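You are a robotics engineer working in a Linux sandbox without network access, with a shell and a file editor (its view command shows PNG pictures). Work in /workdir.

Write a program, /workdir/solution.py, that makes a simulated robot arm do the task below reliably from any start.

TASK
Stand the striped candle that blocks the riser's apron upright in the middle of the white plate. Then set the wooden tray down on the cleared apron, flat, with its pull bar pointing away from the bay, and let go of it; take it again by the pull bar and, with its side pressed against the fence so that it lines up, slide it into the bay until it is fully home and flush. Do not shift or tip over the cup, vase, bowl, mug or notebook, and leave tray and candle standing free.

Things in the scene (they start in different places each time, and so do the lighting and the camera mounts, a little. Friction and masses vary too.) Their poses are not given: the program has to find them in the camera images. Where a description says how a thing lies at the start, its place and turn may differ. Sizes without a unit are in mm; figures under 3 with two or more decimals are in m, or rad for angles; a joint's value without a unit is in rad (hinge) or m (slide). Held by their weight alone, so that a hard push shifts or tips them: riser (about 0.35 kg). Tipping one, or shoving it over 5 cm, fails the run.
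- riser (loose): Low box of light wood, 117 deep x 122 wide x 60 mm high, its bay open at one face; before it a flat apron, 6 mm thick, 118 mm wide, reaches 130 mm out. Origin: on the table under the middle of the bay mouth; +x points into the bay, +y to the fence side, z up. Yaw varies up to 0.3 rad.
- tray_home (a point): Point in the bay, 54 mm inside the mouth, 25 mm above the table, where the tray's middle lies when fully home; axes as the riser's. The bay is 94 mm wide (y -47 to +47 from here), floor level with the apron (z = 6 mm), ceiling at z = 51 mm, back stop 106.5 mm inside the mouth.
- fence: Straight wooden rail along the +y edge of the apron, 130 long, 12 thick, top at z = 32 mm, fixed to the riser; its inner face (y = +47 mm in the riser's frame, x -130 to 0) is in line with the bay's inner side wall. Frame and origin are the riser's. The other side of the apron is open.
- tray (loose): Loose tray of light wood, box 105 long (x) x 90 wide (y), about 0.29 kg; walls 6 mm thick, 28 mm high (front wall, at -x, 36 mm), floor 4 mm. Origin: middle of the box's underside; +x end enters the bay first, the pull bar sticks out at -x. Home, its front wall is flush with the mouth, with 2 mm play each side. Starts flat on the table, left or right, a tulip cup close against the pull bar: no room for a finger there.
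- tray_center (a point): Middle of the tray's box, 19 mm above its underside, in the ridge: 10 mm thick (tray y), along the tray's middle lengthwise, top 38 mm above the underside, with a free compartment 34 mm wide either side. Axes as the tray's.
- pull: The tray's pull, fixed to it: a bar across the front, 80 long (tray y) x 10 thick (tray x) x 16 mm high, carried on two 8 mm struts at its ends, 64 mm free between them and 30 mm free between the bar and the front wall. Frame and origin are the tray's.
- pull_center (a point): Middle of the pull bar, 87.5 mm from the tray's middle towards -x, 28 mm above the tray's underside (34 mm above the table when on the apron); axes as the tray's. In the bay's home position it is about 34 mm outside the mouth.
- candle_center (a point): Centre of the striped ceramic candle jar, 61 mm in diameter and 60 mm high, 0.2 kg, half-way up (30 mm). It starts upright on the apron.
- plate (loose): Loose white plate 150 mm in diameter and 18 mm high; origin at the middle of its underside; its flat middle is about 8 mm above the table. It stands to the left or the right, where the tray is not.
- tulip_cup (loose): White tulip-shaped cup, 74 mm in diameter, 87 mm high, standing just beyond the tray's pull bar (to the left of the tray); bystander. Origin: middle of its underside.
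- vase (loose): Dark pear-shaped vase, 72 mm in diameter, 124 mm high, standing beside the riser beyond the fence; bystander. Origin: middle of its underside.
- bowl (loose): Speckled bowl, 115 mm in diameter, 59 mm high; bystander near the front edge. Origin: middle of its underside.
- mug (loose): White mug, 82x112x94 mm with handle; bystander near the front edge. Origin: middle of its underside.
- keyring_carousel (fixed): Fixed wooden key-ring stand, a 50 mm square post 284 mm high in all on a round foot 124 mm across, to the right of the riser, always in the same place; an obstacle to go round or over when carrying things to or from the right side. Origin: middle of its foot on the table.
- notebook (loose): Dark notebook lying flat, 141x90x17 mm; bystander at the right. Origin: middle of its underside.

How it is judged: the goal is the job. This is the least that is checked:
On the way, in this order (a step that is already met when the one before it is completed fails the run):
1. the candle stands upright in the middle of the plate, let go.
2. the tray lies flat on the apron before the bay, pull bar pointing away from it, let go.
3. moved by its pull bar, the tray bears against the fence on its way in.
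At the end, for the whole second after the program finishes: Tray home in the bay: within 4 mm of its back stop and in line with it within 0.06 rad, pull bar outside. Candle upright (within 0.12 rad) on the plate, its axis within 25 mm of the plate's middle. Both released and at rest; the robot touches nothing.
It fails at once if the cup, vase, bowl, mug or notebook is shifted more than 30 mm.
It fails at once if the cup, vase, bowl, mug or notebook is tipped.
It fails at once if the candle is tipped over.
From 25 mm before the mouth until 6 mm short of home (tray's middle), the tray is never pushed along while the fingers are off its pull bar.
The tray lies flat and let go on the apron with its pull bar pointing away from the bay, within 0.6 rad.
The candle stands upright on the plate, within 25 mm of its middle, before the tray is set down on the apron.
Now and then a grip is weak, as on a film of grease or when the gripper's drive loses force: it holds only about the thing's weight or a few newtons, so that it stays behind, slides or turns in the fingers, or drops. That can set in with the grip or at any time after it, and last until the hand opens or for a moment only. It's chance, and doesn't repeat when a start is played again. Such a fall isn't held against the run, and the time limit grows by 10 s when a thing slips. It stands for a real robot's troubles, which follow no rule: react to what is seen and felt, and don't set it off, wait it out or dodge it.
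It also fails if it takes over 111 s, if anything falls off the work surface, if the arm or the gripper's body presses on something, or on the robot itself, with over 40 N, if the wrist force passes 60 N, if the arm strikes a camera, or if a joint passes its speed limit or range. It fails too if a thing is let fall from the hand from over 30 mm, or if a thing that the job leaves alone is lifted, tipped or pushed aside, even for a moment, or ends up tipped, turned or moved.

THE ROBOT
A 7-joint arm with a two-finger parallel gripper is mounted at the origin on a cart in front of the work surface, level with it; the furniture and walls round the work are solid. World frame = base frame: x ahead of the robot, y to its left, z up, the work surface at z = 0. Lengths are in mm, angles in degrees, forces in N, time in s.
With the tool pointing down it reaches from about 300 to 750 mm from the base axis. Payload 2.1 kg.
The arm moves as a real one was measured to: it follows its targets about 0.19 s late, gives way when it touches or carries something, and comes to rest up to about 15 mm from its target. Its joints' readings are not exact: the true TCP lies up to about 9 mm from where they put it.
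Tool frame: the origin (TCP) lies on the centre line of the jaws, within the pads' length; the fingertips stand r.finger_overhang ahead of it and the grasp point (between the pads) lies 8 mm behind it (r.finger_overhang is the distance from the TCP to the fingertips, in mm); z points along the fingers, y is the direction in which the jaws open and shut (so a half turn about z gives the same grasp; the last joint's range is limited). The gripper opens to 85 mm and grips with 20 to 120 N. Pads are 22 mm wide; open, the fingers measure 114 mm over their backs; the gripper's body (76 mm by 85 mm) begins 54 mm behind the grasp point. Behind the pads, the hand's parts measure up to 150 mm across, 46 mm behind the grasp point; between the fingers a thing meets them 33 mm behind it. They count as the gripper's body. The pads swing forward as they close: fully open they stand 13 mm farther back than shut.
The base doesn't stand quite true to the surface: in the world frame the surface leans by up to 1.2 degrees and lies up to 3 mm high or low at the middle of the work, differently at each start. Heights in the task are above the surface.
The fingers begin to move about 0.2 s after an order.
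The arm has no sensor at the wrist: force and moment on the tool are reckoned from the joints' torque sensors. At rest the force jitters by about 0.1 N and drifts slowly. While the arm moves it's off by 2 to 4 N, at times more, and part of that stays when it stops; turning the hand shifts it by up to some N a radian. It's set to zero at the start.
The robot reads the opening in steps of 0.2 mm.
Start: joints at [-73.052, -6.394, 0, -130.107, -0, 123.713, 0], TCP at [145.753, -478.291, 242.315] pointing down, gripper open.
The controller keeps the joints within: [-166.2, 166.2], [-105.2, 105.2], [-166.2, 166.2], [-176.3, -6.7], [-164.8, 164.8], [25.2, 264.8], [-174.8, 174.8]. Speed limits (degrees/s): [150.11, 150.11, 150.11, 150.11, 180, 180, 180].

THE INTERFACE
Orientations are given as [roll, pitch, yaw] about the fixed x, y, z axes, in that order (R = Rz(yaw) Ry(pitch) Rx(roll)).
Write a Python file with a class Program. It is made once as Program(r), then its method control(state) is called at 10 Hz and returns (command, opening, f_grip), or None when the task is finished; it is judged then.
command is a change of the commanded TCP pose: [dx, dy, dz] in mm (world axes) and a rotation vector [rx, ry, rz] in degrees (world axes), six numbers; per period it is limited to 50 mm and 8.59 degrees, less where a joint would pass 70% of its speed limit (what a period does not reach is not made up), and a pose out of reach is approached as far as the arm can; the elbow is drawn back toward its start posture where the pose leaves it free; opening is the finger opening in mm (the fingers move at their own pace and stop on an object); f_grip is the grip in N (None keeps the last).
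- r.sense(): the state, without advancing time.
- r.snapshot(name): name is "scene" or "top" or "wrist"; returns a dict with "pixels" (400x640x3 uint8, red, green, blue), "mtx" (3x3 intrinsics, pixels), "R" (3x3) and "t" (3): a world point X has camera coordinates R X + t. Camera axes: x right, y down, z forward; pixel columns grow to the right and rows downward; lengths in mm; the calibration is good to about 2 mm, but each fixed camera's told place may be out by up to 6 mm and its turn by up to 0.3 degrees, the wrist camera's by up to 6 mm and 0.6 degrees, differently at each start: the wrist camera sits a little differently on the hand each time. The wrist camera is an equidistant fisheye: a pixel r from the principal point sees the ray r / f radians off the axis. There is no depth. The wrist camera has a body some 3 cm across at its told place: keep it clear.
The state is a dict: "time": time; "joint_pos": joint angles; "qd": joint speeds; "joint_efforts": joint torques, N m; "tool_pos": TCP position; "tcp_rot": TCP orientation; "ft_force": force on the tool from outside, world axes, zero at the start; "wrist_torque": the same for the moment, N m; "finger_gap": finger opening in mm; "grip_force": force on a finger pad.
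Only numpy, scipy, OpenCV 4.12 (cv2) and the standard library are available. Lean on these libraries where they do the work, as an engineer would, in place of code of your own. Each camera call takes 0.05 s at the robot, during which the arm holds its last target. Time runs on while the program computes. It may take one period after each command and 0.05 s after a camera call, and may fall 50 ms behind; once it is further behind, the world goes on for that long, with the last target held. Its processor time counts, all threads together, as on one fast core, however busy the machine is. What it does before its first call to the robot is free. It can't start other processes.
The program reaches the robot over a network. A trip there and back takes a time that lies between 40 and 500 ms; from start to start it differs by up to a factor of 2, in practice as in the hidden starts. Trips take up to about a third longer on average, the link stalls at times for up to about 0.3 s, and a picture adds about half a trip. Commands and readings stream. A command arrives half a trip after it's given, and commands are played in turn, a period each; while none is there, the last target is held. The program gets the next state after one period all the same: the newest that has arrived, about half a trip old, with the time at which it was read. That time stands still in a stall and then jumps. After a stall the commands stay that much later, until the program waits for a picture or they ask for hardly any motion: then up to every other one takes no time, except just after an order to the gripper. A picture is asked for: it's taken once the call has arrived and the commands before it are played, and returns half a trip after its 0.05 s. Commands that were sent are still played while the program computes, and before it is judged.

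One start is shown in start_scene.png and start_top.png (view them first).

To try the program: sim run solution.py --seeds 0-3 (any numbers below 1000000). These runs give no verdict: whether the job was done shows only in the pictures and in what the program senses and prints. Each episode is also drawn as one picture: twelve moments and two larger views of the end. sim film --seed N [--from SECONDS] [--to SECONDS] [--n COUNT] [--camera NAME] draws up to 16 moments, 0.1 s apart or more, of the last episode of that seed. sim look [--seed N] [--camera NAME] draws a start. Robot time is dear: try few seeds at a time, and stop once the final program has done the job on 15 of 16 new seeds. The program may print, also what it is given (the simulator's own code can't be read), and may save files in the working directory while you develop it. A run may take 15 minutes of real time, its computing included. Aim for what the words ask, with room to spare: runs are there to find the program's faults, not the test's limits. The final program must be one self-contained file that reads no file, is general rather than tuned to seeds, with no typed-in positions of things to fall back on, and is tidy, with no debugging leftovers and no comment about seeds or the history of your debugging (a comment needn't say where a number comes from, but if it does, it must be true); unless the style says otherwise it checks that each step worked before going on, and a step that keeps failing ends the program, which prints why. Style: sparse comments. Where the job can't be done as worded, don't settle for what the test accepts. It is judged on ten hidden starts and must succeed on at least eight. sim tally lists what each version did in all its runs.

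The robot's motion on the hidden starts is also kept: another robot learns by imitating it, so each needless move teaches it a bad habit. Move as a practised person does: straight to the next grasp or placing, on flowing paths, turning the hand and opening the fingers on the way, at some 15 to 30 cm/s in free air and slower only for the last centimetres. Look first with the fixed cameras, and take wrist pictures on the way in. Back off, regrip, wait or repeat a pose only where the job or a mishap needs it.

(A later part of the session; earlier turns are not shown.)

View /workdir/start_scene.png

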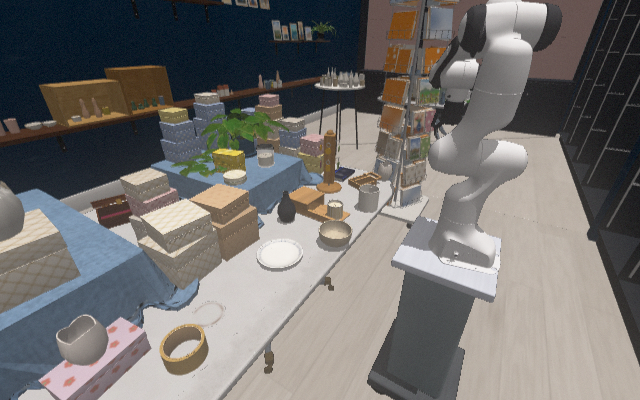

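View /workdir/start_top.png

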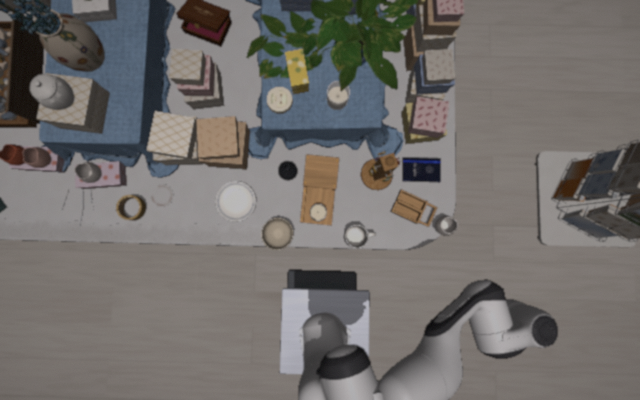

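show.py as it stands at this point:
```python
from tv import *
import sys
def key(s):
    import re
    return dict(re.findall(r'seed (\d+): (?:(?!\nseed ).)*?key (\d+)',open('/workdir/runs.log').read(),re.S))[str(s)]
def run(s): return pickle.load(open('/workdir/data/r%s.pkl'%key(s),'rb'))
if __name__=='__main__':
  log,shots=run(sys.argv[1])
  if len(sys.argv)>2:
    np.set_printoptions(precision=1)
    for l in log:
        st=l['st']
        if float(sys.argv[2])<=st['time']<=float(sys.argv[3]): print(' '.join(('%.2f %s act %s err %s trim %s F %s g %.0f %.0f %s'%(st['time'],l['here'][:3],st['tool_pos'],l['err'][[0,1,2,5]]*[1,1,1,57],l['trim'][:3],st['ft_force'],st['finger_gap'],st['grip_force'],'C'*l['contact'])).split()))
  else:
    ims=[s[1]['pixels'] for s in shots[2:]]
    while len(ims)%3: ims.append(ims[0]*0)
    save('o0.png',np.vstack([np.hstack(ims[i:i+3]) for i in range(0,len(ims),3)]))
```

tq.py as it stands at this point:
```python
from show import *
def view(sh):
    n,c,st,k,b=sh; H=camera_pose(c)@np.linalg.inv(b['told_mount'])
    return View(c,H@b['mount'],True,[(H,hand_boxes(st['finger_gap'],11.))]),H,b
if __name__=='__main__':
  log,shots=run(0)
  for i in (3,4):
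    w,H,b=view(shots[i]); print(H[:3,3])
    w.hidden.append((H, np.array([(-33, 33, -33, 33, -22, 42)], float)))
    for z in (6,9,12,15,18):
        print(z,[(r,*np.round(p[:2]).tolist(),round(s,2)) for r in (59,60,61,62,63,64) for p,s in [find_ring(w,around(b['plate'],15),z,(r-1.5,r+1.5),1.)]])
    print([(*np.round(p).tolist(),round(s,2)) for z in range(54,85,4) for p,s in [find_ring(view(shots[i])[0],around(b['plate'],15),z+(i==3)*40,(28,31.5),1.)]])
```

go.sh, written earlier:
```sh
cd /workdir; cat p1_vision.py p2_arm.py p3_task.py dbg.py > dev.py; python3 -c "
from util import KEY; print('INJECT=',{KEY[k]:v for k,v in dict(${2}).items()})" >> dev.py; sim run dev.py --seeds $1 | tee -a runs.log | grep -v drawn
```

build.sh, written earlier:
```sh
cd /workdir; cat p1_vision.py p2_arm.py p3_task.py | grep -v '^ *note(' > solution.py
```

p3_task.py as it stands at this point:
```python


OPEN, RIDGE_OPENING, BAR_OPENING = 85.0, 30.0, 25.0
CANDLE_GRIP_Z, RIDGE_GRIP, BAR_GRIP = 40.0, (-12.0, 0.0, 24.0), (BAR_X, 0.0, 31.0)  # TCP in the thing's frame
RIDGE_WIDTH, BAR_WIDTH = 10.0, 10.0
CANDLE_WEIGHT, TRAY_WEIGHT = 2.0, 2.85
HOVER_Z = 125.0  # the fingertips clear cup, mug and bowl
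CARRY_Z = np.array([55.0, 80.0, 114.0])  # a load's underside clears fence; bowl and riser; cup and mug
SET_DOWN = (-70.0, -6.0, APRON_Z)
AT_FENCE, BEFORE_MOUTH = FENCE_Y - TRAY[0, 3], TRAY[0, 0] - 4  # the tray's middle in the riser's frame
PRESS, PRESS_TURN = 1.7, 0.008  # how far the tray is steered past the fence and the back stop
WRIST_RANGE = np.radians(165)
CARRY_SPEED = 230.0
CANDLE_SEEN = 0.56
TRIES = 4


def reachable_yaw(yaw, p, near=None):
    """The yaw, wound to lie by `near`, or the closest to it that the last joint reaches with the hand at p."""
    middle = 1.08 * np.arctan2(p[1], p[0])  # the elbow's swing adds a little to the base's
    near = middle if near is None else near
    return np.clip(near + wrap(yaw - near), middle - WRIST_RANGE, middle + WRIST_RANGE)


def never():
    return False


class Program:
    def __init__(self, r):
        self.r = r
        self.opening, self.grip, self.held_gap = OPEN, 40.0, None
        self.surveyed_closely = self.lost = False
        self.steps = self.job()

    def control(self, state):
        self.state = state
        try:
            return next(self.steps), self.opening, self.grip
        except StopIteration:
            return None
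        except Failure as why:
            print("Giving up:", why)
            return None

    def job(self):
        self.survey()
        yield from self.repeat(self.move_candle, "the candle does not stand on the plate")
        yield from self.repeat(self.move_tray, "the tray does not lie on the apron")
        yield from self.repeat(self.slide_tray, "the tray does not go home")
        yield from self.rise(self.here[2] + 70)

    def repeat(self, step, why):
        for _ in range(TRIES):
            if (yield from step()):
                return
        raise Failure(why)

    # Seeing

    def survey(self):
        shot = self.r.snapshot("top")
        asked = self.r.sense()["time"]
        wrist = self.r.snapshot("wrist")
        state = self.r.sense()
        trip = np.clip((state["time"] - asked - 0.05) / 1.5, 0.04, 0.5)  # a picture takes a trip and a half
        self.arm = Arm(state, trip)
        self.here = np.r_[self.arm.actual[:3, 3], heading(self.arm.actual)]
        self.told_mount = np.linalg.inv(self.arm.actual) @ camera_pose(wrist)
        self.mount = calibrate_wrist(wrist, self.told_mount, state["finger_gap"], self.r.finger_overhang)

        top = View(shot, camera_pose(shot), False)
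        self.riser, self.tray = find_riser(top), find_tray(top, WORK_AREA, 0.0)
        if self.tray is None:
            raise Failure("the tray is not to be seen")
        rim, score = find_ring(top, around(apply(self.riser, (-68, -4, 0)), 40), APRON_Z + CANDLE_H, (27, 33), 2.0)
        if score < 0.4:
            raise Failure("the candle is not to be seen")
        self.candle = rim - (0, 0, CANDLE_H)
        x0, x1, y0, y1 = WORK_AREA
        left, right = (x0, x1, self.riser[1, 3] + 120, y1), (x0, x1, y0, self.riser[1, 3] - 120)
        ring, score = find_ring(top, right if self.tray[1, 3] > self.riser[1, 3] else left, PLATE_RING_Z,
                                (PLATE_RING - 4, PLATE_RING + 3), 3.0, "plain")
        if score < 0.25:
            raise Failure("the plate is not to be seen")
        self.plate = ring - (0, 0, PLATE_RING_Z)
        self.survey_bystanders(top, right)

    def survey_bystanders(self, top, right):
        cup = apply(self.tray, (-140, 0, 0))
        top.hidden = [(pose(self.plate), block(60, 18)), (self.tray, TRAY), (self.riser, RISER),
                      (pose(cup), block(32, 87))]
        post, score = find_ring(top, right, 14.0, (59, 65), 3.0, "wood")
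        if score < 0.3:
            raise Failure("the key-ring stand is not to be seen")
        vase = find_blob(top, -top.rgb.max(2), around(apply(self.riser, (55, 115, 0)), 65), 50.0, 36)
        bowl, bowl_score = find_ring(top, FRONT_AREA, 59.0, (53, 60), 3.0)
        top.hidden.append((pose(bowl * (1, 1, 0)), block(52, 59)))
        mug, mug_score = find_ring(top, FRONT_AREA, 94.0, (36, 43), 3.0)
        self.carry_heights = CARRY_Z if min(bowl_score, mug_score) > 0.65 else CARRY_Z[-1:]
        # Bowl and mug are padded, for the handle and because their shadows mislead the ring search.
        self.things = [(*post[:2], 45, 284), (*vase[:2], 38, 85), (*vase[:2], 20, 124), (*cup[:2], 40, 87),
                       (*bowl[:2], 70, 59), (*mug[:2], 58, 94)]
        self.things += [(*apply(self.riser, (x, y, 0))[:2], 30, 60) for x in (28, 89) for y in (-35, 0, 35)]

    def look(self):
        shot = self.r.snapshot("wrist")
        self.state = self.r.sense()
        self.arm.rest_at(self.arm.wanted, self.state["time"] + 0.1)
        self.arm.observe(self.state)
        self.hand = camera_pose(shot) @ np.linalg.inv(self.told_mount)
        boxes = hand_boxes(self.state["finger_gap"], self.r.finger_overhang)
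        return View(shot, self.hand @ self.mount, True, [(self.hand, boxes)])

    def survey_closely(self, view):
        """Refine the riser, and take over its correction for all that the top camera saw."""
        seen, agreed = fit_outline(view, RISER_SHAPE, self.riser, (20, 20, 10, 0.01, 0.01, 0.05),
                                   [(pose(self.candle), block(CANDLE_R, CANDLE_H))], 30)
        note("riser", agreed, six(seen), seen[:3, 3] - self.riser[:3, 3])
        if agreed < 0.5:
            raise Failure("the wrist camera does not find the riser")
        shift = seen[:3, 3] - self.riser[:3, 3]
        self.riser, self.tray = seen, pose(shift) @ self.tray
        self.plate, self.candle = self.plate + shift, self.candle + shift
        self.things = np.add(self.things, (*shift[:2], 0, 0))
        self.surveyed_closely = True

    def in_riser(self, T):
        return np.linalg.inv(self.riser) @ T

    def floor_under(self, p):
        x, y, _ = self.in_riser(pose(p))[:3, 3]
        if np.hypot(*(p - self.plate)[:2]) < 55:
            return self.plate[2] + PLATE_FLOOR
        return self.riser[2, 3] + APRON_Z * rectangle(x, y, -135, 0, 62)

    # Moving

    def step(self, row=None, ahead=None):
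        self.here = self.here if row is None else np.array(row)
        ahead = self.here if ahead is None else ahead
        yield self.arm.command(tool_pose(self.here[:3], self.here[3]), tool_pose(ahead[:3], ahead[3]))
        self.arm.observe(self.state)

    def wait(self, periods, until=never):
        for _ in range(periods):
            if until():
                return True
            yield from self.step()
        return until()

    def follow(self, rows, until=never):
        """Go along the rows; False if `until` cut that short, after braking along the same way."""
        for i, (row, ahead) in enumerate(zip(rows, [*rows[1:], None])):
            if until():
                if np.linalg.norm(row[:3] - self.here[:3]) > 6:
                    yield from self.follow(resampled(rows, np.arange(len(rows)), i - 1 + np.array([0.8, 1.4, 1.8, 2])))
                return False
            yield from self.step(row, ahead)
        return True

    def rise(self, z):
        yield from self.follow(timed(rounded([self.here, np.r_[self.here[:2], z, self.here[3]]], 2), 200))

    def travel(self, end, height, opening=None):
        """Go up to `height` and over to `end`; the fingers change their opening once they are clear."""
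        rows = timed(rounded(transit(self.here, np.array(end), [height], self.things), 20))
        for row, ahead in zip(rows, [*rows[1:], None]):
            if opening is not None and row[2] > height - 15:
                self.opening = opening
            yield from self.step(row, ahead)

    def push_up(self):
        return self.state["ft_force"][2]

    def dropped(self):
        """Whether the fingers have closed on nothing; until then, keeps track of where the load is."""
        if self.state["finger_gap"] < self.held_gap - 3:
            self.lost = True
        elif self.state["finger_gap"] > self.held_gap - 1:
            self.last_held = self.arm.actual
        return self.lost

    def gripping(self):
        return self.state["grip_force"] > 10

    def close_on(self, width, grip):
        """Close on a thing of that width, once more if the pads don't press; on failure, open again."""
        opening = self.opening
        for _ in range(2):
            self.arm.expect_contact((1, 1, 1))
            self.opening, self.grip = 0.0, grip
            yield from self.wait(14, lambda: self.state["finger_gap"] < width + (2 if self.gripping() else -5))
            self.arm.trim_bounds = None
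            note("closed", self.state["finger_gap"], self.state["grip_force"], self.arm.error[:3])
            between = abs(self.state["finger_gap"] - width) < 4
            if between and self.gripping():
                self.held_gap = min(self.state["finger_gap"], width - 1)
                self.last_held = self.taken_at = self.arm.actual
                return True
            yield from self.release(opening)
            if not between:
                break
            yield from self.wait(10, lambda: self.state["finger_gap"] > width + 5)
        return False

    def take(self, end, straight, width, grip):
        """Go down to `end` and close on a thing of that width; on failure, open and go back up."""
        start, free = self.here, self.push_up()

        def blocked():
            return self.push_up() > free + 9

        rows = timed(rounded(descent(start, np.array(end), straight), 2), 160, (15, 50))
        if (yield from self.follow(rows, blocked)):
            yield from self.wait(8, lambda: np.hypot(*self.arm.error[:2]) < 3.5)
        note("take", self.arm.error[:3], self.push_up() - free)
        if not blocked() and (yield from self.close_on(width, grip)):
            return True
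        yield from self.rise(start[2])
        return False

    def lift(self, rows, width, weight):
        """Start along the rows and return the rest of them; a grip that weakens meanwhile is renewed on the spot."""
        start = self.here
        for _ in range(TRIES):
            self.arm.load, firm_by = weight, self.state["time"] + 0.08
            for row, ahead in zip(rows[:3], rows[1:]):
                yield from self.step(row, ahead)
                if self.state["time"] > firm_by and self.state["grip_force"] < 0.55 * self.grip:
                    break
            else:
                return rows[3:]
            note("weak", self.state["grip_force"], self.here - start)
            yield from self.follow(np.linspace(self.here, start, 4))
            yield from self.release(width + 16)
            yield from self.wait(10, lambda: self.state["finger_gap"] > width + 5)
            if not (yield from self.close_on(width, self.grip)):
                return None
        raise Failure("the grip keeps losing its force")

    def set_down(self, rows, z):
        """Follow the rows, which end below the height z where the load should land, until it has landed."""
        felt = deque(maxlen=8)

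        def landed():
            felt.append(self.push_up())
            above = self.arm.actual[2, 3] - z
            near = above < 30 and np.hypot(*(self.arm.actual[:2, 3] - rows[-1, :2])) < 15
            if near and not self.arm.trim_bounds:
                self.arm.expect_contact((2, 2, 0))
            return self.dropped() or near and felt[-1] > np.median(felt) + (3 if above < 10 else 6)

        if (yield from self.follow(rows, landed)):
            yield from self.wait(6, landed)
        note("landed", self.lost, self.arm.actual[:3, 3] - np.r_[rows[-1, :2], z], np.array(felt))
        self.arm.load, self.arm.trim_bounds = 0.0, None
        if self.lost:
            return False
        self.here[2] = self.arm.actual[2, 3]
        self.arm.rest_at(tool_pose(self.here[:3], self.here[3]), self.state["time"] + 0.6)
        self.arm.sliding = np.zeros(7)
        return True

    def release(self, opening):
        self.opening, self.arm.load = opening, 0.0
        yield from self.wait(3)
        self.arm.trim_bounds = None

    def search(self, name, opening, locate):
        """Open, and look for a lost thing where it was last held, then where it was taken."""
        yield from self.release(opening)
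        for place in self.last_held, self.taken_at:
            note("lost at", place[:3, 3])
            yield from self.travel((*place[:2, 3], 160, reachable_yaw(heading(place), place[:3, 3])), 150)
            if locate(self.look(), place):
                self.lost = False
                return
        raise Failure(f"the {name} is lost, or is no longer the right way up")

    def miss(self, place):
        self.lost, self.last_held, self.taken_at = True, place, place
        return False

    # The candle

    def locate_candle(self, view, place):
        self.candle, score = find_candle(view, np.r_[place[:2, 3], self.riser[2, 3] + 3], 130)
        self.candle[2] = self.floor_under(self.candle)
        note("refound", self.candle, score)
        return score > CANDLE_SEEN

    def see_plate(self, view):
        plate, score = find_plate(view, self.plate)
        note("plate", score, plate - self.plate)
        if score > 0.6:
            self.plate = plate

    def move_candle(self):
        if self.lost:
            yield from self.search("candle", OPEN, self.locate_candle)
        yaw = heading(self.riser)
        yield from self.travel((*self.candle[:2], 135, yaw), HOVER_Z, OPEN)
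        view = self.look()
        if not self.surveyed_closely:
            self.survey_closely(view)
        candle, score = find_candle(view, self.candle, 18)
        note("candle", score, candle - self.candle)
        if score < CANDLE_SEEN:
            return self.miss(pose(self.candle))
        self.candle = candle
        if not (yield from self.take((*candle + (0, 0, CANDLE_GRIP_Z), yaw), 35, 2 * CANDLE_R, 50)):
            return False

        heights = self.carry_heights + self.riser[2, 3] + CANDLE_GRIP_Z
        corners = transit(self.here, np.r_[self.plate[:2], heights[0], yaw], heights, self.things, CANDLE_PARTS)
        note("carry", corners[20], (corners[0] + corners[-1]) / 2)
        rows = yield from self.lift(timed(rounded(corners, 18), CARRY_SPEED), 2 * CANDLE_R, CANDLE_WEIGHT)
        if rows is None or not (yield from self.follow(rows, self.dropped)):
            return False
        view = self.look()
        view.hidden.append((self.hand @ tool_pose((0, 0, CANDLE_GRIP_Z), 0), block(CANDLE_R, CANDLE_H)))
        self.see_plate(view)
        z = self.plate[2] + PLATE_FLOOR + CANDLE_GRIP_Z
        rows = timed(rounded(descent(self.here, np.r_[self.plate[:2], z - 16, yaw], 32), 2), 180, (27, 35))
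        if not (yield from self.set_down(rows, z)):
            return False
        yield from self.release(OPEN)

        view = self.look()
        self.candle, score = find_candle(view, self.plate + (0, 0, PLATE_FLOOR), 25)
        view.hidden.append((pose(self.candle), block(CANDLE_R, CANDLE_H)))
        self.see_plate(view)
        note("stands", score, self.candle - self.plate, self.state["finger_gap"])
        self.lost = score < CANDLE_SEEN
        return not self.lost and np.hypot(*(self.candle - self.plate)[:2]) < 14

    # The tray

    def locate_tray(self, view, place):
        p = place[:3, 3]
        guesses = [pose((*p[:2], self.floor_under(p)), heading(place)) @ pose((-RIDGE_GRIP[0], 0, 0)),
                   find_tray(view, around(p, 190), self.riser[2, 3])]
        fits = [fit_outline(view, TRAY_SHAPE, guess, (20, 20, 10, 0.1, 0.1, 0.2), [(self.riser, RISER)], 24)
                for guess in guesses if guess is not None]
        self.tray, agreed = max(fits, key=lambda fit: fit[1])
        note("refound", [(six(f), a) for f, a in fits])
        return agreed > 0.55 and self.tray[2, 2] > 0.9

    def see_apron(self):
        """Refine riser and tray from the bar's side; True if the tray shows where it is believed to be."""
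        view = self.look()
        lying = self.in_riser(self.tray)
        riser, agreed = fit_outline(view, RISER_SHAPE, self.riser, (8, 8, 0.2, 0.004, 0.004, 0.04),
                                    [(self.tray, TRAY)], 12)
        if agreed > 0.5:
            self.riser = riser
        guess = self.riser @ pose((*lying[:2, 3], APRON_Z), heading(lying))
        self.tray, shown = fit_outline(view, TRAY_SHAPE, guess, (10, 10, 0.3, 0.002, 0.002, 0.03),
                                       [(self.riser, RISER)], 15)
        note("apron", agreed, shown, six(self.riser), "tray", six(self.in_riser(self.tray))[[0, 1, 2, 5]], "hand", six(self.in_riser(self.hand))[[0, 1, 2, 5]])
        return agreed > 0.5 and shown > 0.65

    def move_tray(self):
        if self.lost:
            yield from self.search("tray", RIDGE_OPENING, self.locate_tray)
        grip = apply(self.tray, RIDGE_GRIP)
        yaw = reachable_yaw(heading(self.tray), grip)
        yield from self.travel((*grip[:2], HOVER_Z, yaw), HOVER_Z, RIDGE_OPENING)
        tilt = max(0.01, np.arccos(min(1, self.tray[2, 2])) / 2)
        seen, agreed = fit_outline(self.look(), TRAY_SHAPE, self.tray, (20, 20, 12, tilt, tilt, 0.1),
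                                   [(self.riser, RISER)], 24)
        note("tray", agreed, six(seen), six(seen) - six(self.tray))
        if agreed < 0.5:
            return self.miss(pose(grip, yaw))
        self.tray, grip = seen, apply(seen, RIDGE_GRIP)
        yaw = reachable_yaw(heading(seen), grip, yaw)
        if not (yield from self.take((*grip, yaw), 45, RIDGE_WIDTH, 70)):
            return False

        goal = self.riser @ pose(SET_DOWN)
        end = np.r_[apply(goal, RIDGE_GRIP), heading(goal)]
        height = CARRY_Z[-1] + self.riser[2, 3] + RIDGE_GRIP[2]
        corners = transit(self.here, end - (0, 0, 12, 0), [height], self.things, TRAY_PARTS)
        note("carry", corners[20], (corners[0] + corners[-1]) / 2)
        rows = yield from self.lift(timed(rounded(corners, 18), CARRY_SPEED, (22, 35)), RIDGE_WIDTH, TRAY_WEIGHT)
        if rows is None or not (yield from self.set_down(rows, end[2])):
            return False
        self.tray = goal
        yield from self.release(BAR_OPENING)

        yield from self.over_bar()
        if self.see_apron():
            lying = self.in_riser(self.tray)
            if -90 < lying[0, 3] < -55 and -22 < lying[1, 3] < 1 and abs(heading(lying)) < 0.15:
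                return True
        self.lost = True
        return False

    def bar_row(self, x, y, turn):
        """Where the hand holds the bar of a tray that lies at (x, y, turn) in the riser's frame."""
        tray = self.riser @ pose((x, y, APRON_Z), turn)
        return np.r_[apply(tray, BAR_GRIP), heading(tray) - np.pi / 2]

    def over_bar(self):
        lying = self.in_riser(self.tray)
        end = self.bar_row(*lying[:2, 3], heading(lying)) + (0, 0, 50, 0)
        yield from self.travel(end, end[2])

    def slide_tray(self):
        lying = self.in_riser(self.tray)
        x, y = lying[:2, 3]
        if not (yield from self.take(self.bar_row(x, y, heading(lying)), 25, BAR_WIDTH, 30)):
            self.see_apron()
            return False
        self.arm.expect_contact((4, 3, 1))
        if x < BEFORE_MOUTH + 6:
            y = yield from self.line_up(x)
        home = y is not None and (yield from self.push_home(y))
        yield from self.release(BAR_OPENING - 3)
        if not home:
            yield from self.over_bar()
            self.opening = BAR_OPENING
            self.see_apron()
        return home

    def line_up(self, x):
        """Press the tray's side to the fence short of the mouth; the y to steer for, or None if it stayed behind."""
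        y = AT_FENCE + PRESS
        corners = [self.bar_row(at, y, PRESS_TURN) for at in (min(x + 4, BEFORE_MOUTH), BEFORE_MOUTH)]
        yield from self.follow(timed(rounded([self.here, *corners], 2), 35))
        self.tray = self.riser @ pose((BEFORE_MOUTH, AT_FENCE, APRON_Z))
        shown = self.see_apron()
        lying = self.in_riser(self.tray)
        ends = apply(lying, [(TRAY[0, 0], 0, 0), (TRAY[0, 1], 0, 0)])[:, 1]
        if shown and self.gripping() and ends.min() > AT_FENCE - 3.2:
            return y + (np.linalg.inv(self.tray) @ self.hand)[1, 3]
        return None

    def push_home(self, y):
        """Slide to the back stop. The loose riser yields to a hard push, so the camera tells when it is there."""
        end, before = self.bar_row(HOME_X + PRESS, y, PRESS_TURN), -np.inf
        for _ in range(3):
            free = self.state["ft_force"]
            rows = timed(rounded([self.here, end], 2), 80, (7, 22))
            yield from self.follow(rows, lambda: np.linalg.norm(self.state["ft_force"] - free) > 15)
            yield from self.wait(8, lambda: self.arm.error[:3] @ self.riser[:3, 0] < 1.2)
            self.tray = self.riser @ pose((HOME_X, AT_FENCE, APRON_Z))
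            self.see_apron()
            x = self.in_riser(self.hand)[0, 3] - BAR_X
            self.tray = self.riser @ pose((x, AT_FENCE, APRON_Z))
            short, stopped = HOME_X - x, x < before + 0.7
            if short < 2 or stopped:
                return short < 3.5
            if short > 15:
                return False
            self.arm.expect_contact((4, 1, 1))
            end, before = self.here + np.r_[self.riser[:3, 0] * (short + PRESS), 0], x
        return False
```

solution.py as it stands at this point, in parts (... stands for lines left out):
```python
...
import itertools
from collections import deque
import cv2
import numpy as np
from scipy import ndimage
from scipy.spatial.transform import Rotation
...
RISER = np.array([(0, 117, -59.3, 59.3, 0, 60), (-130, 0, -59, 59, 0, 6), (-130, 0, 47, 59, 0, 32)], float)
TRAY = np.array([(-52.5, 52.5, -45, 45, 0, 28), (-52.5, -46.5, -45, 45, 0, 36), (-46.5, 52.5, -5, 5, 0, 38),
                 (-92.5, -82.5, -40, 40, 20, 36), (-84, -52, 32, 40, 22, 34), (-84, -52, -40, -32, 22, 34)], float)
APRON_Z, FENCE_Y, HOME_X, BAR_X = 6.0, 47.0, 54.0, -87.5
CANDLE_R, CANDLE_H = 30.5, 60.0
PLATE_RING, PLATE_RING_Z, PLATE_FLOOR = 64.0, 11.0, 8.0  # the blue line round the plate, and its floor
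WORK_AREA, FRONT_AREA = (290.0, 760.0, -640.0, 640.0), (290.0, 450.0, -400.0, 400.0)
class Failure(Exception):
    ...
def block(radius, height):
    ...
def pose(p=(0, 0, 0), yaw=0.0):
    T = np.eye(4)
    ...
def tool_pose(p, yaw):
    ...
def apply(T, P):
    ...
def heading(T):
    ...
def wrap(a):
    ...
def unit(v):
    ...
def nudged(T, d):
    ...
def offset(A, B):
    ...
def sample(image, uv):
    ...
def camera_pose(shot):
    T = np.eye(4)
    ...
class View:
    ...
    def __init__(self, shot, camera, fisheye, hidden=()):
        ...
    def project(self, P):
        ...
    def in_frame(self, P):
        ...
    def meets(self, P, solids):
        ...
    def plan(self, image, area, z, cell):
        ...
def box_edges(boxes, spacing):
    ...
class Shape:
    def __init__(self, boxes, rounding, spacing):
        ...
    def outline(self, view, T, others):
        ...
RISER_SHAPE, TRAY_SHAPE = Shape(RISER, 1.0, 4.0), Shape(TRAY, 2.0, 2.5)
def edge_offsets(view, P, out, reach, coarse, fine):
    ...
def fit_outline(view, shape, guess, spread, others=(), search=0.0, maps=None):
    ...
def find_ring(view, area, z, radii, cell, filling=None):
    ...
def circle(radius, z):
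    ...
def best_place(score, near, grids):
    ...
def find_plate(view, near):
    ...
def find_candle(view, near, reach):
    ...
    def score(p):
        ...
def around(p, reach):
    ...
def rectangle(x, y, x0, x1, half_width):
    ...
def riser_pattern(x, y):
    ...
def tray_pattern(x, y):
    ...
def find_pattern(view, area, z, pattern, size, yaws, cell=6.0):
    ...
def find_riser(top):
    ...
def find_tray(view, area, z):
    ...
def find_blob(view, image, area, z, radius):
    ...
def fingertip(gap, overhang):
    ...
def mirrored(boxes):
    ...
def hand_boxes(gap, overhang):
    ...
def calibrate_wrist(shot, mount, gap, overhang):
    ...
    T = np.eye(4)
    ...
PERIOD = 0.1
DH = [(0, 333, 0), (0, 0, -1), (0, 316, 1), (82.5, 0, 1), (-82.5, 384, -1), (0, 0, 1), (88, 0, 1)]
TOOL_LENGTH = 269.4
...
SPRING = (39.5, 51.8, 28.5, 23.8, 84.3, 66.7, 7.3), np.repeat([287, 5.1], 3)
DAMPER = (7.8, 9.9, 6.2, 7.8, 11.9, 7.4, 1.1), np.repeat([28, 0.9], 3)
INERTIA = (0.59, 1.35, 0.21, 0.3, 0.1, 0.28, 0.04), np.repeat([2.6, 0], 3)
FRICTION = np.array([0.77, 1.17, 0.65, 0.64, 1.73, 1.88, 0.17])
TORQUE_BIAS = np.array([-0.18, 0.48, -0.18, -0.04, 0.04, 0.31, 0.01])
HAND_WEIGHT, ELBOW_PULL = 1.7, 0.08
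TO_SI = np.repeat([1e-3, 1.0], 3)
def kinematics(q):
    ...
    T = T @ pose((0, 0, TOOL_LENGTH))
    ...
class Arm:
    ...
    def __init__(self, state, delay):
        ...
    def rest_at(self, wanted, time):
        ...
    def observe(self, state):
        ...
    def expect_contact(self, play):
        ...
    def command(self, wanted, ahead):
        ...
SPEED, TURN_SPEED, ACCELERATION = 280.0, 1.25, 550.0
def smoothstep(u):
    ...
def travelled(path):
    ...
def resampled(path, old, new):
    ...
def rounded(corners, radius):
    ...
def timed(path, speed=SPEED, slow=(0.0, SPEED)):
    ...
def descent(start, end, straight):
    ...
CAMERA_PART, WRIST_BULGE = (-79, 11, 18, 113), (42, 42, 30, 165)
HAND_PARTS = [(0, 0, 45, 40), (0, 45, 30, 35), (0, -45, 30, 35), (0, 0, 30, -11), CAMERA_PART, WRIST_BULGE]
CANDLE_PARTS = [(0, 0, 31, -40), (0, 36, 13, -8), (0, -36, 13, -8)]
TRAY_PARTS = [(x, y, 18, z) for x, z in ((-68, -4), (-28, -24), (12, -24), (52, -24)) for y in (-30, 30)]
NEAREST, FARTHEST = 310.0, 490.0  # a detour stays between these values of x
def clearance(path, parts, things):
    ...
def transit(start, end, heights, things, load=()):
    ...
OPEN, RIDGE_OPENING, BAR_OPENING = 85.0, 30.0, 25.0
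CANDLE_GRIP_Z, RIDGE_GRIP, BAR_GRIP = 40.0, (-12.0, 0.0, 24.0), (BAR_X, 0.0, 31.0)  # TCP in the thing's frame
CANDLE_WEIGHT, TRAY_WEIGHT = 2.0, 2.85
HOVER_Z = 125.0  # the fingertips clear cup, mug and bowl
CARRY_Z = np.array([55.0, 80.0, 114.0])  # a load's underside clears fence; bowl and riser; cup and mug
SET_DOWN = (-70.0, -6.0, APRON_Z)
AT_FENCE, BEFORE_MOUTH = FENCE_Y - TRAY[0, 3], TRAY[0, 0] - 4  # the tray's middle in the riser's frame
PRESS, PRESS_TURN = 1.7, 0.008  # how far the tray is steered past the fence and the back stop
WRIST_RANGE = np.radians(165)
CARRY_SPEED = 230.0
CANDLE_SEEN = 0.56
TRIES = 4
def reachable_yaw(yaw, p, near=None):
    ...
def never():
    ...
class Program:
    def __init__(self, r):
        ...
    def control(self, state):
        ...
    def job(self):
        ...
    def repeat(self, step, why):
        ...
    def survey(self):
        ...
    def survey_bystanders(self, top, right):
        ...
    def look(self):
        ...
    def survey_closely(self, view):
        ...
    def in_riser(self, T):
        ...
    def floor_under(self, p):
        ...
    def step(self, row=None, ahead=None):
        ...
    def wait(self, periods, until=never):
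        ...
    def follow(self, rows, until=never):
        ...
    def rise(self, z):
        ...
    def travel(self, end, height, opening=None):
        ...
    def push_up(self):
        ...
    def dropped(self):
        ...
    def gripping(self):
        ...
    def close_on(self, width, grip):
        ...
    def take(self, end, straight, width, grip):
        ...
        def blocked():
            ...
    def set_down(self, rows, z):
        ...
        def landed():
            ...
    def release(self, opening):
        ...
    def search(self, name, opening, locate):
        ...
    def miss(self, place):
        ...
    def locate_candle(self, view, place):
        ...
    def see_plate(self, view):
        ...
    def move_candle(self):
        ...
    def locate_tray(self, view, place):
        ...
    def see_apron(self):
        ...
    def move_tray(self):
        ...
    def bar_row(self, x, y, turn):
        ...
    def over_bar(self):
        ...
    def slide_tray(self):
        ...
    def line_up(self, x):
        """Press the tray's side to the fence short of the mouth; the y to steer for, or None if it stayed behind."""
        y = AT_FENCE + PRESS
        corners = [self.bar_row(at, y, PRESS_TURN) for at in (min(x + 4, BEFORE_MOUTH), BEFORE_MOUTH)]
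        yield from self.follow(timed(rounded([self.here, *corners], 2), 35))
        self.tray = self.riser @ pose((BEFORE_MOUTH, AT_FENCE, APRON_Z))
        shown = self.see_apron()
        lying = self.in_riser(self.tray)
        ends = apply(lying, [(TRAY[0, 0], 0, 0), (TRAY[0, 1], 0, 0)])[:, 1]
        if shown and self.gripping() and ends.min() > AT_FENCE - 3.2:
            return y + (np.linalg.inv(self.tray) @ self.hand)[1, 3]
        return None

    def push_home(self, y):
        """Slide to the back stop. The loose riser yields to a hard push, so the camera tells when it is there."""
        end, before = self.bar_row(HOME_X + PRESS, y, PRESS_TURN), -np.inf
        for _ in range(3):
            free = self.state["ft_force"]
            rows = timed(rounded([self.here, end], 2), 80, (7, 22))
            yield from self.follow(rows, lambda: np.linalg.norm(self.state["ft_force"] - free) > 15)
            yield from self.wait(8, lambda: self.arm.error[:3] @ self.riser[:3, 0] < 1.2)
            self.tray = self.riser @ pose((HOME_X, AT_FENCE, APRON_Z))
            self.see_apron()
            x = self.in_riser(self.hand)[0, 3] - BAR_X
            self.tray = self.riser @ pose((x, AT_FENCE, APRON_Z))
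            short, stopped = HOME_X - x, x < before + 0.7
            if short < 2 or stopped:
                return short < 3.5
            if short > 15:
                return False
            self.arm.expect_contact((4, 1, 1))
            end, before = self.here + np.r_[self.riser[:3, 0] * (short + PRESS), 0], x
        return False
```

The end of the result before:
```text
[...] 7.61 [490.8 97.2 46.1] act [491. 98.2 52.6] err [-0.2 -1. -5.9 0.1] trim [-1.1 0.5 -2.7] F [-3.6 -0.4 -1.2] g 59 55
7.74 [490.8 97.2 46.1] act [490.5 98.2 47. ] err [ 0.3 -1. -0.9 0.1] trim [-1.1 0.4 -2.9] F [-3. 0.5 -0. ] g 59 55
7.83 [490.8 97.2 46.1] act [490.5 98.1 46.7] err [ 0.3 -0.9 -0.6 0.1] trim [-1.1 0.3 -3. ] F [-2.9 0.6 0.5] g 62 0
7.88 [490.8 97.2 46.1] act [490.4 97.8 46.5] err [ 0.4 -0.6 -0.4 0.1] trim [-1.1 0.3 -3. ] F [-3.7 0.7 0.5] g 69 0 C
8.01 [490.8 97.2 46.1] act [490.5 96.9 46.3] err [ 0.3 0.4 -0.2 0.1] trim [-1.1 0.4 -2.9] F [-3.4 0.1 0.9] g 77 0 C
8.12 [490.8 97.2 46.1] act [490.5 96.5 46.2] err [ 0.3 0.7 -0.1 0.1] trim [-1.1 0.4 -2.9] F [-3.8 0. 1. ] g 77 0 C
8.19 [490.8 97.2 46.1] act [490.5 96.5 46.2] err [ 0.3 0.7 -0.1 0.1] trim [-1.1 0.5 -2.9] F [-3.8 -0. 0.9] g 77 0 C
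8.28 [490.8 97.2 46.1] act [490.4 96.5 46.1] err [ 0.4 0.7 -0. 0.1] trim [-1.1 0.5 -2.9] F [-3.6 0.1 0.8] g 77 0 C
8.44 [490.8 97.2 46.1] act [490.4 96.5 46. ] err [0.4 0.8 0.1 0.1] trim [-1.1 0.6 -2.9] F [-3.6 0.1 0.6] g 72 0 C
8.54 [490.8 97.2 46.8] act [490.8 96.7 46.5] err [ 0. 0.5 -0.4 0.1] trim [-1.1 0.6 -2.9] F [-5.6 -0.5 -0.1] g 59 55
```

```bash
cd /workdir && sed -i 's/yield from self.follow(np.linspace(self.here, start, 4))/yield from self.follow(np.array([(self.here + 2 * start) \/ 3, start, start]))/' p3_task.py && bash go.sh 3 "{3:'weak'}"; python3 - <<'E'
from show import *
log,_=run(3)
for i,l in enumerate(log):
    if l['st']['grip_force']==18: print([(round(k['here'][2]),round(k['st']['tool_pos'][2]),round(k['st']['ft_force'][2]),round(k['st']['finger_gap'])) for k in log[i-3:i+12]])
E
bash build.sh; awk 'length>120{print FILENAME": "FNR}' solution.py; grep -c "note(" solution.py
```

```text
seed 3: ran (36.73 s, 0.24 s of it while the program computed)
  peaks (forces smoothed over 0.04 s; joint_speed as a share of its limit): {'wrist_N': 10.62, 'joint_speed': 0.41}
  printed:
    4.0 riser 1.0 [516.22  66.86  -5.31  -0.01  -0.28   2.91] [ 5.22 -0.19 -5.31]
    4.0 candle 0.84 [3.2 1.1 0. ]
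    5.3 take [1.32 0.29 0.24] 0.2
    6.0 closed 59.2 54.19 [-1.25  1.16 -1.51]
    6.0 carry [ 471.07 -130.86  148.69    0.05] [ 441.96 -127.33   65.19    0.05]
    6.3 weak 18.0 [-0.   0.  12.1 -0. ]
    7.7 closed 59.41 54.11 [0.87 0.56 2.57]
    11.3 plate 0.99 [-4.  0.  0.]
    12.7 landed False [ 0.85 -0.18 -5.03] [-2.91 -3.9  -3.33 -2.83 -1.88 -2.89 -1.31  2.82]
    13.4 plate 1.0 [0. 2. 0.]
    13.4 stands 0.83 [-2.5 -2.7  8. ] 85.08
    17.9 tray 1.0 [498.47 475.88  -2.45  -0.32   0.08 107.24] [ 3.5   0.75  2.87 -0.31  0.08  0.67]
    19.3 take [1.9  2.2  0.79] 0.77
    19.9 closed 8.69 68.11 [ 0.63  0.5  -0.86]
    19.9 carry [460.32 260.92 132.69   0.98] [468.18 260.55  16.92   0.96]
    20.2 weak 18.0 [ 0.  0. 12. -0.]
    21.7 closed 8.9 68.49 [0.56 0.95 1.2 ]
    25.7 landed False [ 0.29  2.04 -1.21] [-1.78 -3.52 -4.87 -3.81 -4.38 -3.78 -2.74  0.14]
    28.8 apron 0.83 0.98 [514.38  68.09  -5.26  -0.02  -0.39   3.04] tray [-61.08  -4.01   5.92  -0.25] hand [-156.78   -7.72   85.39  -90.39]
    29.8 take [ 2.35 -0.38  1.26] 1.54
    30.4 closed 9.31 29.82 [ 0.62 -0.68 -0.61]
    31.2 apron 0.94 1.0 [513.89  69.32  -5.25  -0.03  -0.4    2.93] tray [-53.75  -0.82   5.98   0.1 ] hand [-141.5    -0.63   37.77  -89.44]
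    33.6 apron 0.87 0.0 [515.69  68.35  -5.15  -0.01  -0.49   2.58] tray [54.  2.  6. -0.] hand [-34.08   2.22  38.71 -89.47]
    key 51338 delay 2.67 mount [0.53 0.18 2.16]
1 run
[(41, 42, -3, 59), (45, 42, 1, 59), (53, 42, 2, 59), (45, 42, 2, 59), (41, 42, -3, 59), (41, 44, -4, 59), (41, 55, -3, 59), (41, 62, -1, 59), (41, 59, -2, 59), (41, 54, -3, 59), (41, 43, -3, 59), (41, 40, -2, 66), (41, 40, -1, 77), (41, 39, -1, 77), (41, 37, -2, 77)]
[(22, 22, -1, 9), (26, 23, -2, 9), (34, 22, 0, 9), (26, 22, 0, 9), (22, 23, -4, 9), (22, 26, -6, 9), (22, 34, -5, 9), (22, 39, -2, 9), (22, 37, -3, 9), (22, 32, -4, 9), (22, 23, 9, 9), (22, 23, -1, 13), (22, 22, -1, 26), (22, 21, 0, 26), (22, 18, 0, 26)]
0
```

```bash
cd /workdir && python3 show.py 3 30.2 33.8 | cut -c1-140; python3 - <<'E'
from tq import *
ims=[]
for s in (3,6,125):
    log,shots=run(s); w,H,b=view(shots[-3]); ims.append(big(w,4)[400:1000,1200:2500])
save('o1.png',np.vstack(ims))
E
```

View /workdir/o1.png

```text
30.25 [366. 56.6 30.7] act [364.3 57.1 31. ] err [ 1.7 -0.5 -0.2 -0.2] trim [ 1.7 -1.1 -0.8] F [ 0.3 -0.7 -0. ] g 15 0 C
30.37 [366.2 57.1 30.7] act [365.3 57.3 31.3] err [ 0.6 -0.7 -0.6 -0.2] trim [ 1.7 -1.2 -0.9] F [ 0. -1.2 -0.3] g 9 30 C
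30.48 [367.2 58.9 30.7] act [365.5 57.3 31.4] err [ 0.5 -0.7 -0.7 -0.2] trim [ 1.7 -1.3 -0.9] F [-0.1 -1.3 -0.3] g 9 30 C
30.56 [368.7 61.3 30.7] act [365.5 57.3 31.4] err [ 0.5 -0.7 -0.7 -0.2] trim [ 1.7 -1.3 -1. ] F [-0.2 -1.3 -0.3] g 9 30 C
30.68 [369.8 63. 30.8] act [365.5 57.3 31.4] err [ 0.6 -0.5 -0.7 -0.2] trim [ 1.8 -1.4 -1. ] F [-0.2 -1.2 -0.3] g 9 30 C
30.78 [370.2 63.4 30.8] act [366.2 57.4 31.5] err [ 0.4 0.3 -0.8 -0.1] trim [ 1.8 -1.3 -1.1] F [-0.7 -0.6 -0.5] g 9 30 C
30.83 [370.9 63.5 30.8] act [367.1 57.6 31.5] err [-2.6 1.4 -0.7 -0.1] trim [ 1.8 -1.3 -1.2] F [-1. -1.3 0.1] g 9 29 C
31.35 [374. 63.7 30.8] act [372.8 62. 31.4] err [-2.6 1.4 -0.7 -0.1] trim [ 1.3 -1. -1.2] F [-0.1 -1.9 -0.7] g 9 30 C
31.44 [380.3 64.1 30.8] act [372.8 62. 31.4] err [-2.6 1.4 -0.7 -0.1] trim [ 0.9 -0.8 -1.3] F [-0.1 -1.9 -0.7] g 9 30 C
31.55 [388.1 64.7 30.9] act [372.8 62. 31.4] err [-2.4 1.4 -0.7 -0.1] trim [ 0.7 -0.7 -1.4] F [-0.5 -1.7 -0.6] g 9 30 C
31.64 [396. 65.2 30.9] act [374.1 62.2 31.4] err [-2.2 1.3 -0.7 -0.1] trim [ 0.7 -0.6 -1.4] F [-1.6 -2.2 -0.4] g 9 30 C
31.75 [403.9 65.7 31. ] act [379. 63.1 31.5] err [-2.9 0.8 -0.7 -0.1] trim [ 0.8 -0.5 -1.4] F [-1.6 -1.6 -0.1] g 9 30 C
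31.85 [411.8 66.3 31. ] act [386.1 64.3 31.6] err [-3.2 0. -0.7 -0.1] trim [ 0.7 -0.5 -1.4] F [-1.6 -2.1 0.2] g 9 30 C
31.92 [419.7 66.8 31.1] act [391.1 65. 31.7] err [-0.4 -0.1 -0.8 -0.1] trim [ 0.7 -0.5 -1.5] F [-1.1 -1.2 -1.3] g 9 30 C
32.03 [427.6 67.3 31.1] act [400. 65.4 31.8] err [-1.4 -0.1 -0.9 0.1] trim [ 0.7 -0.5 -1.5] F [-1.3 -0.9 0.2] g 9 30 C
32.13 [435.5 67.9 31.2] act [407.9 65.7 31.9] err [-1.4 0.2 -0.9 0.1] trim [ 0.7 -0.5 -1.5] F [-1.3 -2.5 0.6] g 9 30 C
32.25 [443.4 68.4 31.3] act [417.2 66. 32.1] err [-2.8 0.4 -1. 0.2] trim [ 0.7 -0.5 -1.6] F [-2.2 -1.9 -0.5] g 9 30 C
32.35 [451.3 69. 31.3] act [425.1 66.4 32.3] err [-2.8 0.6 -1.1 0.2] trim [ 0.7 -0.5 -1.6] F [-2.2 -2.5 -0.1] g 9 30 C
32.45 [459.2 69.5 31.4] act [433.1 66.7 32.4] err [-2.9 0.8 -1.2 0.2] trim [ 0.7 -0.4 -1.7] F [-1.8 -1.9 -0. ] g 9 30 C
32.53 [466.7 70. 31.4] act [439.7 67. 32.5] err [-1.6 1. -1.3 0.2] trim [ 0.7 -0.4 -1.7] F [-2.5 -2.2 -0.1] g 9 30 C
32.64 [472.6 70.4 31.5] act [448.3 67.4 32.7] err [-2.3 1.2 -1.4 0.3] trim [ 0.7 -0.3 -1.8] F [-2.1 -1.7 0.4] g 9 30 C
32.69 [476.1 70.6 31.5] act [452.2 67.6 32.7] err [ 1.7 1.5 -1.4 0.3] trim [ 0.7 -0.3 -1.8] F [-1.5 -1.6 0.4] g 9 30 C
32.83 [478.3 70.8 31.5] act [463.3 68.1 32.9] err [-1.6 1.5 -1.6 0.3] trim [ 0.7 -0.2 -1.9] F [-1.5 -1.5 0.2] g 9 30 C
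32.94 [480.3 70.9 31.5] act [470.9 68.4 33.1] err [-2.2 1.7 -1.6 0.4] trim [ 0.7 -0.1 -1.9] F [-1.1 -1.8 0.5] g 9 30 C
33.02 [481.4 71. 31.5] act [475.1 68.6 33.2] err [-1.3 1.9 -1.7 0.4] trim [ 0.7 0.2 -1.9] F [-1.4 -0.3 0.4] g 9 30 C
33.12 [481.7 71. 31.5] act [478.2 68.7 33.2] err [-1.3 2. -1.7 0.4] trim [ 0.7 0.4 -1.9] F [-2. -0.7 1.6] g 9 30 C
33.24 [481.7 71. 31.5] act [480.2 68.9 33.2] err [ 0.5 2. -1.7 0.2] trim [ 0.6 0.6 -1.9] F [-1.4 -1.1 0.4] g 9 30 C
33.67 [481.7 71. 31.5] act [481.2 69. 33.3] err [ 0.5 2. -1.8 0.2] trim [ 0.6 0.6 -1.9] F [-2.1 -1.3 -0. ] g 9 30 C
33.77 [481.7 71. 31.5] act [481.2 69. 33.3] err [ 0.5 2. -1.8 0.2] trim [ 0.7 1. -1.9] F [-2.1 -1.2 -0.1] g 9 30 C
```

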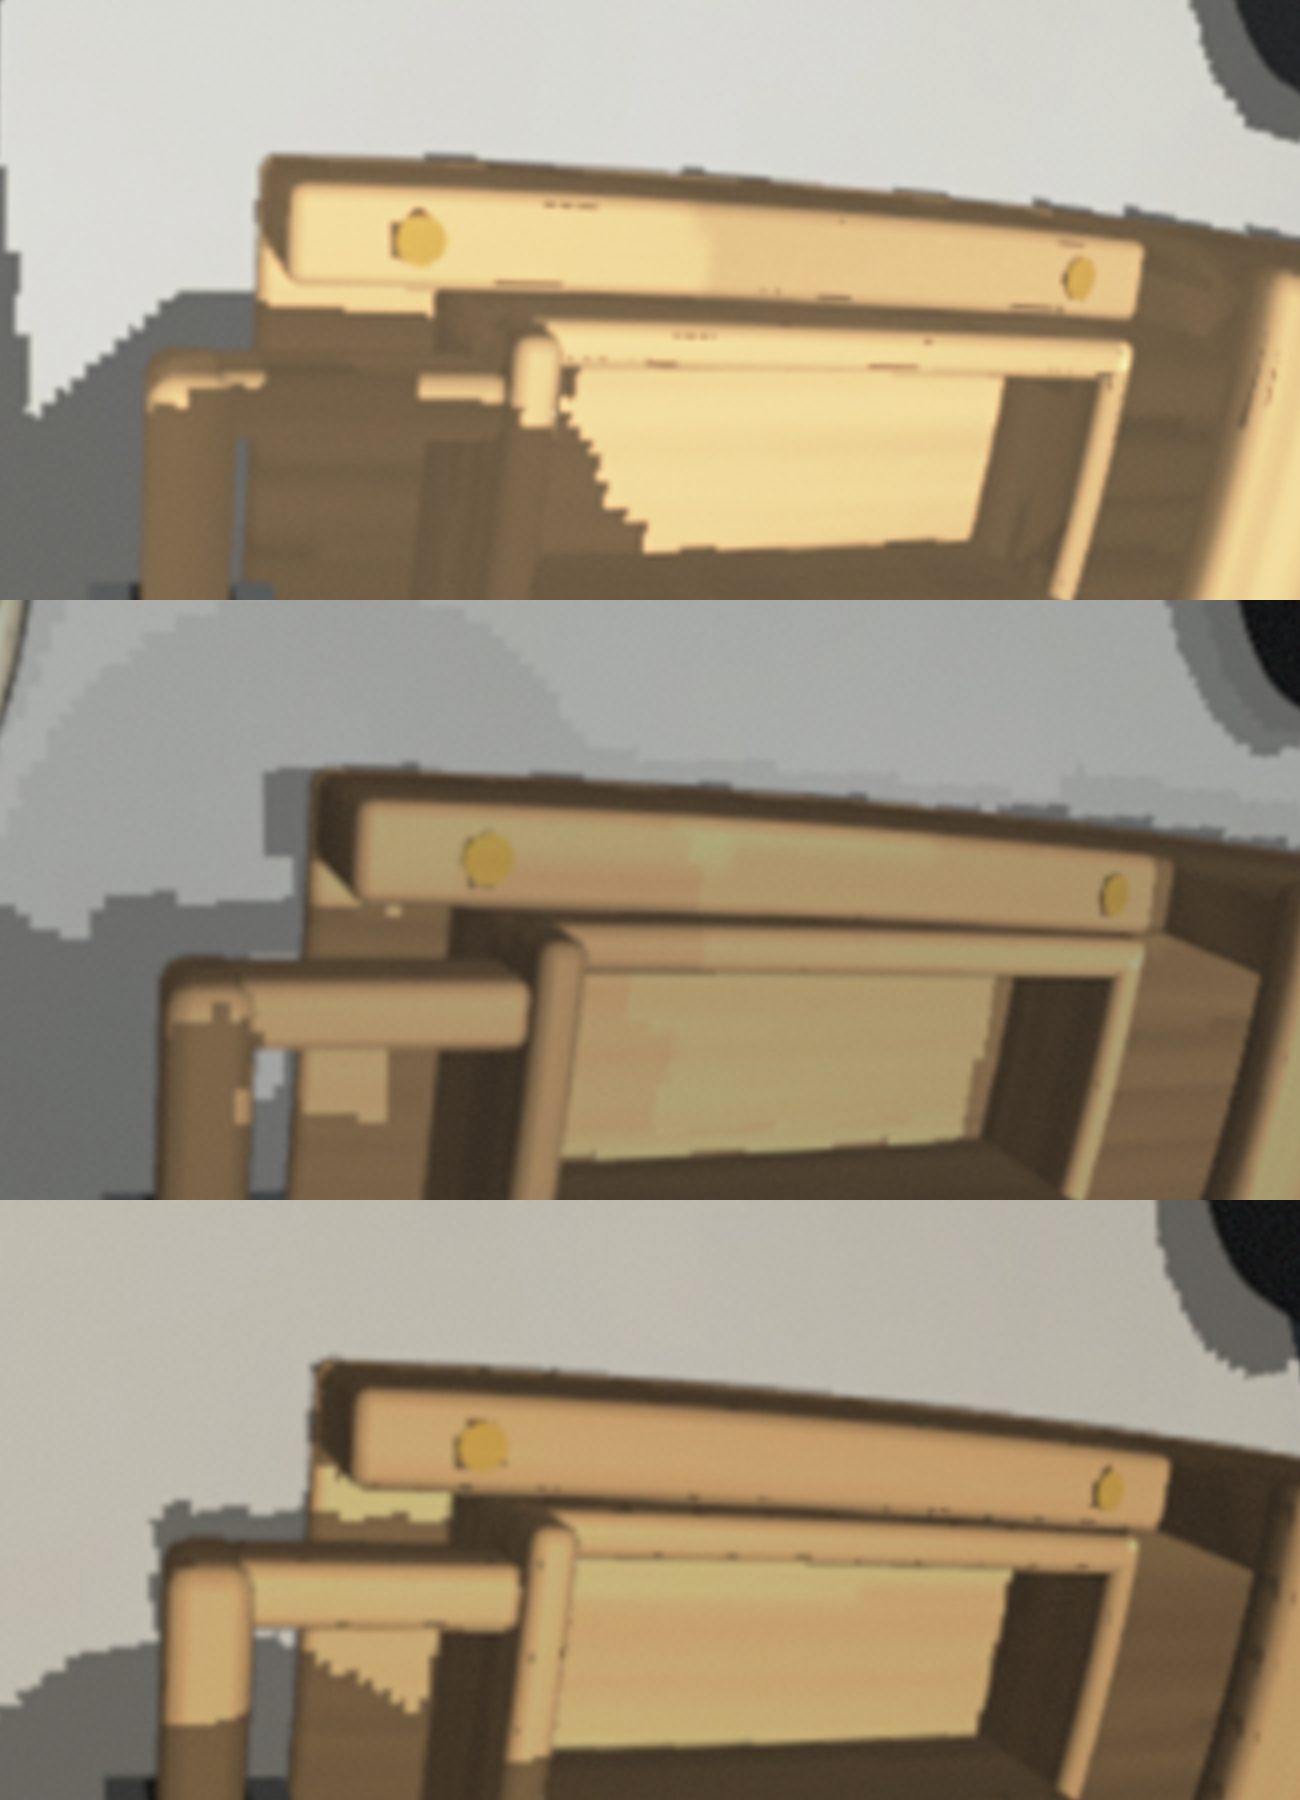

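```bash
cd /workdir && python3 - <<'E'
s=open('p3_task.py').read()
a=s.index("        self.tray = self.riser @ pose((BEFORE_MOUTH, AT_FENCE, APRON_Z))"); b=s.index("    def push_home")
s=s[:a]+'''        self.tray = self.riser @ pose((BEFORE_MOUTH, AT_FENCE, APRON_Z))
        for _ in range(2):
            if not (self.see_apron() and self.gripping()):
                break
            gap = AT_FENCE - apply(self.in_riser(self.tray), [(TRAY[0, 0], 0, 0), (TRAY[0, 1], 0, 0)])[:, 1].min()
            note("gap", gap)
            if gap > 2:
                closer = self.here + np.r_[self.riser[:3, 1] * min(gap, 6), 0]
                yield from self.follow(timed(rounded([self.here, closer], 2), 35))
            if gap < 3.2:
                return y + (np.linalg.inv(self.tray) @ self.hand)[1, 3]
        return None

'''+s[b:]
open('p3_task.py','w').write(s)
E
bash go.sh 3,107 "{}" | grep -v "take\|closed\|carry\|plate\|candle"; bash build.sh; awk 'length>120{print FILENAME": "FNR}' solution.py
```

```text
seed 3: ran (33.78 s, 0.59 s of it while the program computed)
  peaks (forces smoothed over 0.04 s; joint_speed as a share of its limit): {'wrist_N': 9.23, 'joint_speed': 0.43}
  printed:
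    4.4 riser 1.0 [516.22  66.86  -5.3   -0.01  -0.29   2.92] [ 5.23 -0.19 -5.3 ]
    11.2 landed False [-0.75  0.24 -1.36] [-1.77 -2.48 -4.18 -3.7  -2.3  -3.25 -2.97  2.74]
    11.8 stands 0.83 [-1.4 -2.7  8. ] 84.87
    16.4 tray 1.0 [498.49 475.89  -2.46  -0.29   0.08 107.22] [ 3.52  0.75  2.84 -0.29  0.08  0.66]
    22.3 landed False [0.03 1.67 2.89] [-2.05 -2.64 -3.19 -4.58 -5.01 -4.2  -2.84  0.31]
    25.3 apron 0.84 0.98 [514.37  68.08  -5.25  -0.03  -0.4    3.01] tray [-63.72  -4.59   5.93  -0.3 ] hand [-156.95   -7.59   85.61  -90.37]
    27.9 apron 0.94 1.0 [513.91  69.3   -5.24  -0.03  -0.41   2.93] tray [-53.63  -0.08   5.98   0.03] hand [-141.34    0.19   37.7   -89.41]
    27.9 gap 2.11
    30.6 apron 0.87 0.0 [515.33  68.6   -5.14  -0.02  -0.5    2.56] tray [54.  2.  6. -0.] hand [-34.1    2.28  38.62 -89.5 ]
    key 51338 delay 2.67 mount [0.53 0.18 2.16]
seed 107: ran (36.38 s, 0.53 s of it while the program computed)
  peaks (forces smoothed over 0.04 s; joint_speed as a share of its limit): {'wrist_N': 11.65, 'joint_speed': 0.48}
  printed:
    4.0 riser 1.0 [509.6  -45.18  -1.58  -0.04   0.07   8.66] [-0.16 -0.25 -1.58]
    10.7 landed False [-0.48  2.12 -2.24] [-0.21 -0.52 -2.17 -1.9  -1.69 -1.47 -1.22 15.8 ]
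    11.3 stands 0.87 [0.  0.5 9.4] 84.87
    16.0 tray 0.97 [ 411.57  451.93   -4.46    0.02   -0.21 -114.54] [ 6.46  3.95 -2.88  0.02 -0.21  0.48]
    22.9 landed False [0.18 3.43 1.92] [-0.78 -2.85 -1.46 -2.42 -2.62 -2.34 -1.83  6.32]
    26.0 apron 0.99 0.87 [509.72 -41.24  -1.66  -0.04   0.23   8.89] tray [-66.11  -5.57   6.    -0.11] hand [-159.2    -9.54   85.65  -90.37]
    28.6 apron 1.0 0.89 [509.73 -40.32  -1.64  -0.05   0.19   8.74] tray [-56.48  -0.21   6.     0.29] hand [-144.5    -0.57   37.19  -89.22]
    28.6 gap 2.47
    31.4 apron 0.97 0.0 [512.06 -39.52  -1.82  -0.13   0.31   9.1 ] tray [54.  2.  6.  0.] hand [-35.58   1.7   36.61 -90.  ]
    33.2 apron 0.98 0.0 [512.2  -39.64  -2.02  -0.22   0.44   9.1 ] tray [54.  2.  6. -0.] hand [-33.42   1.46  36.77 -90.19]
    key 56153 delay 2.33 mount [-1.15  1.59 -2.52]
2 run
```

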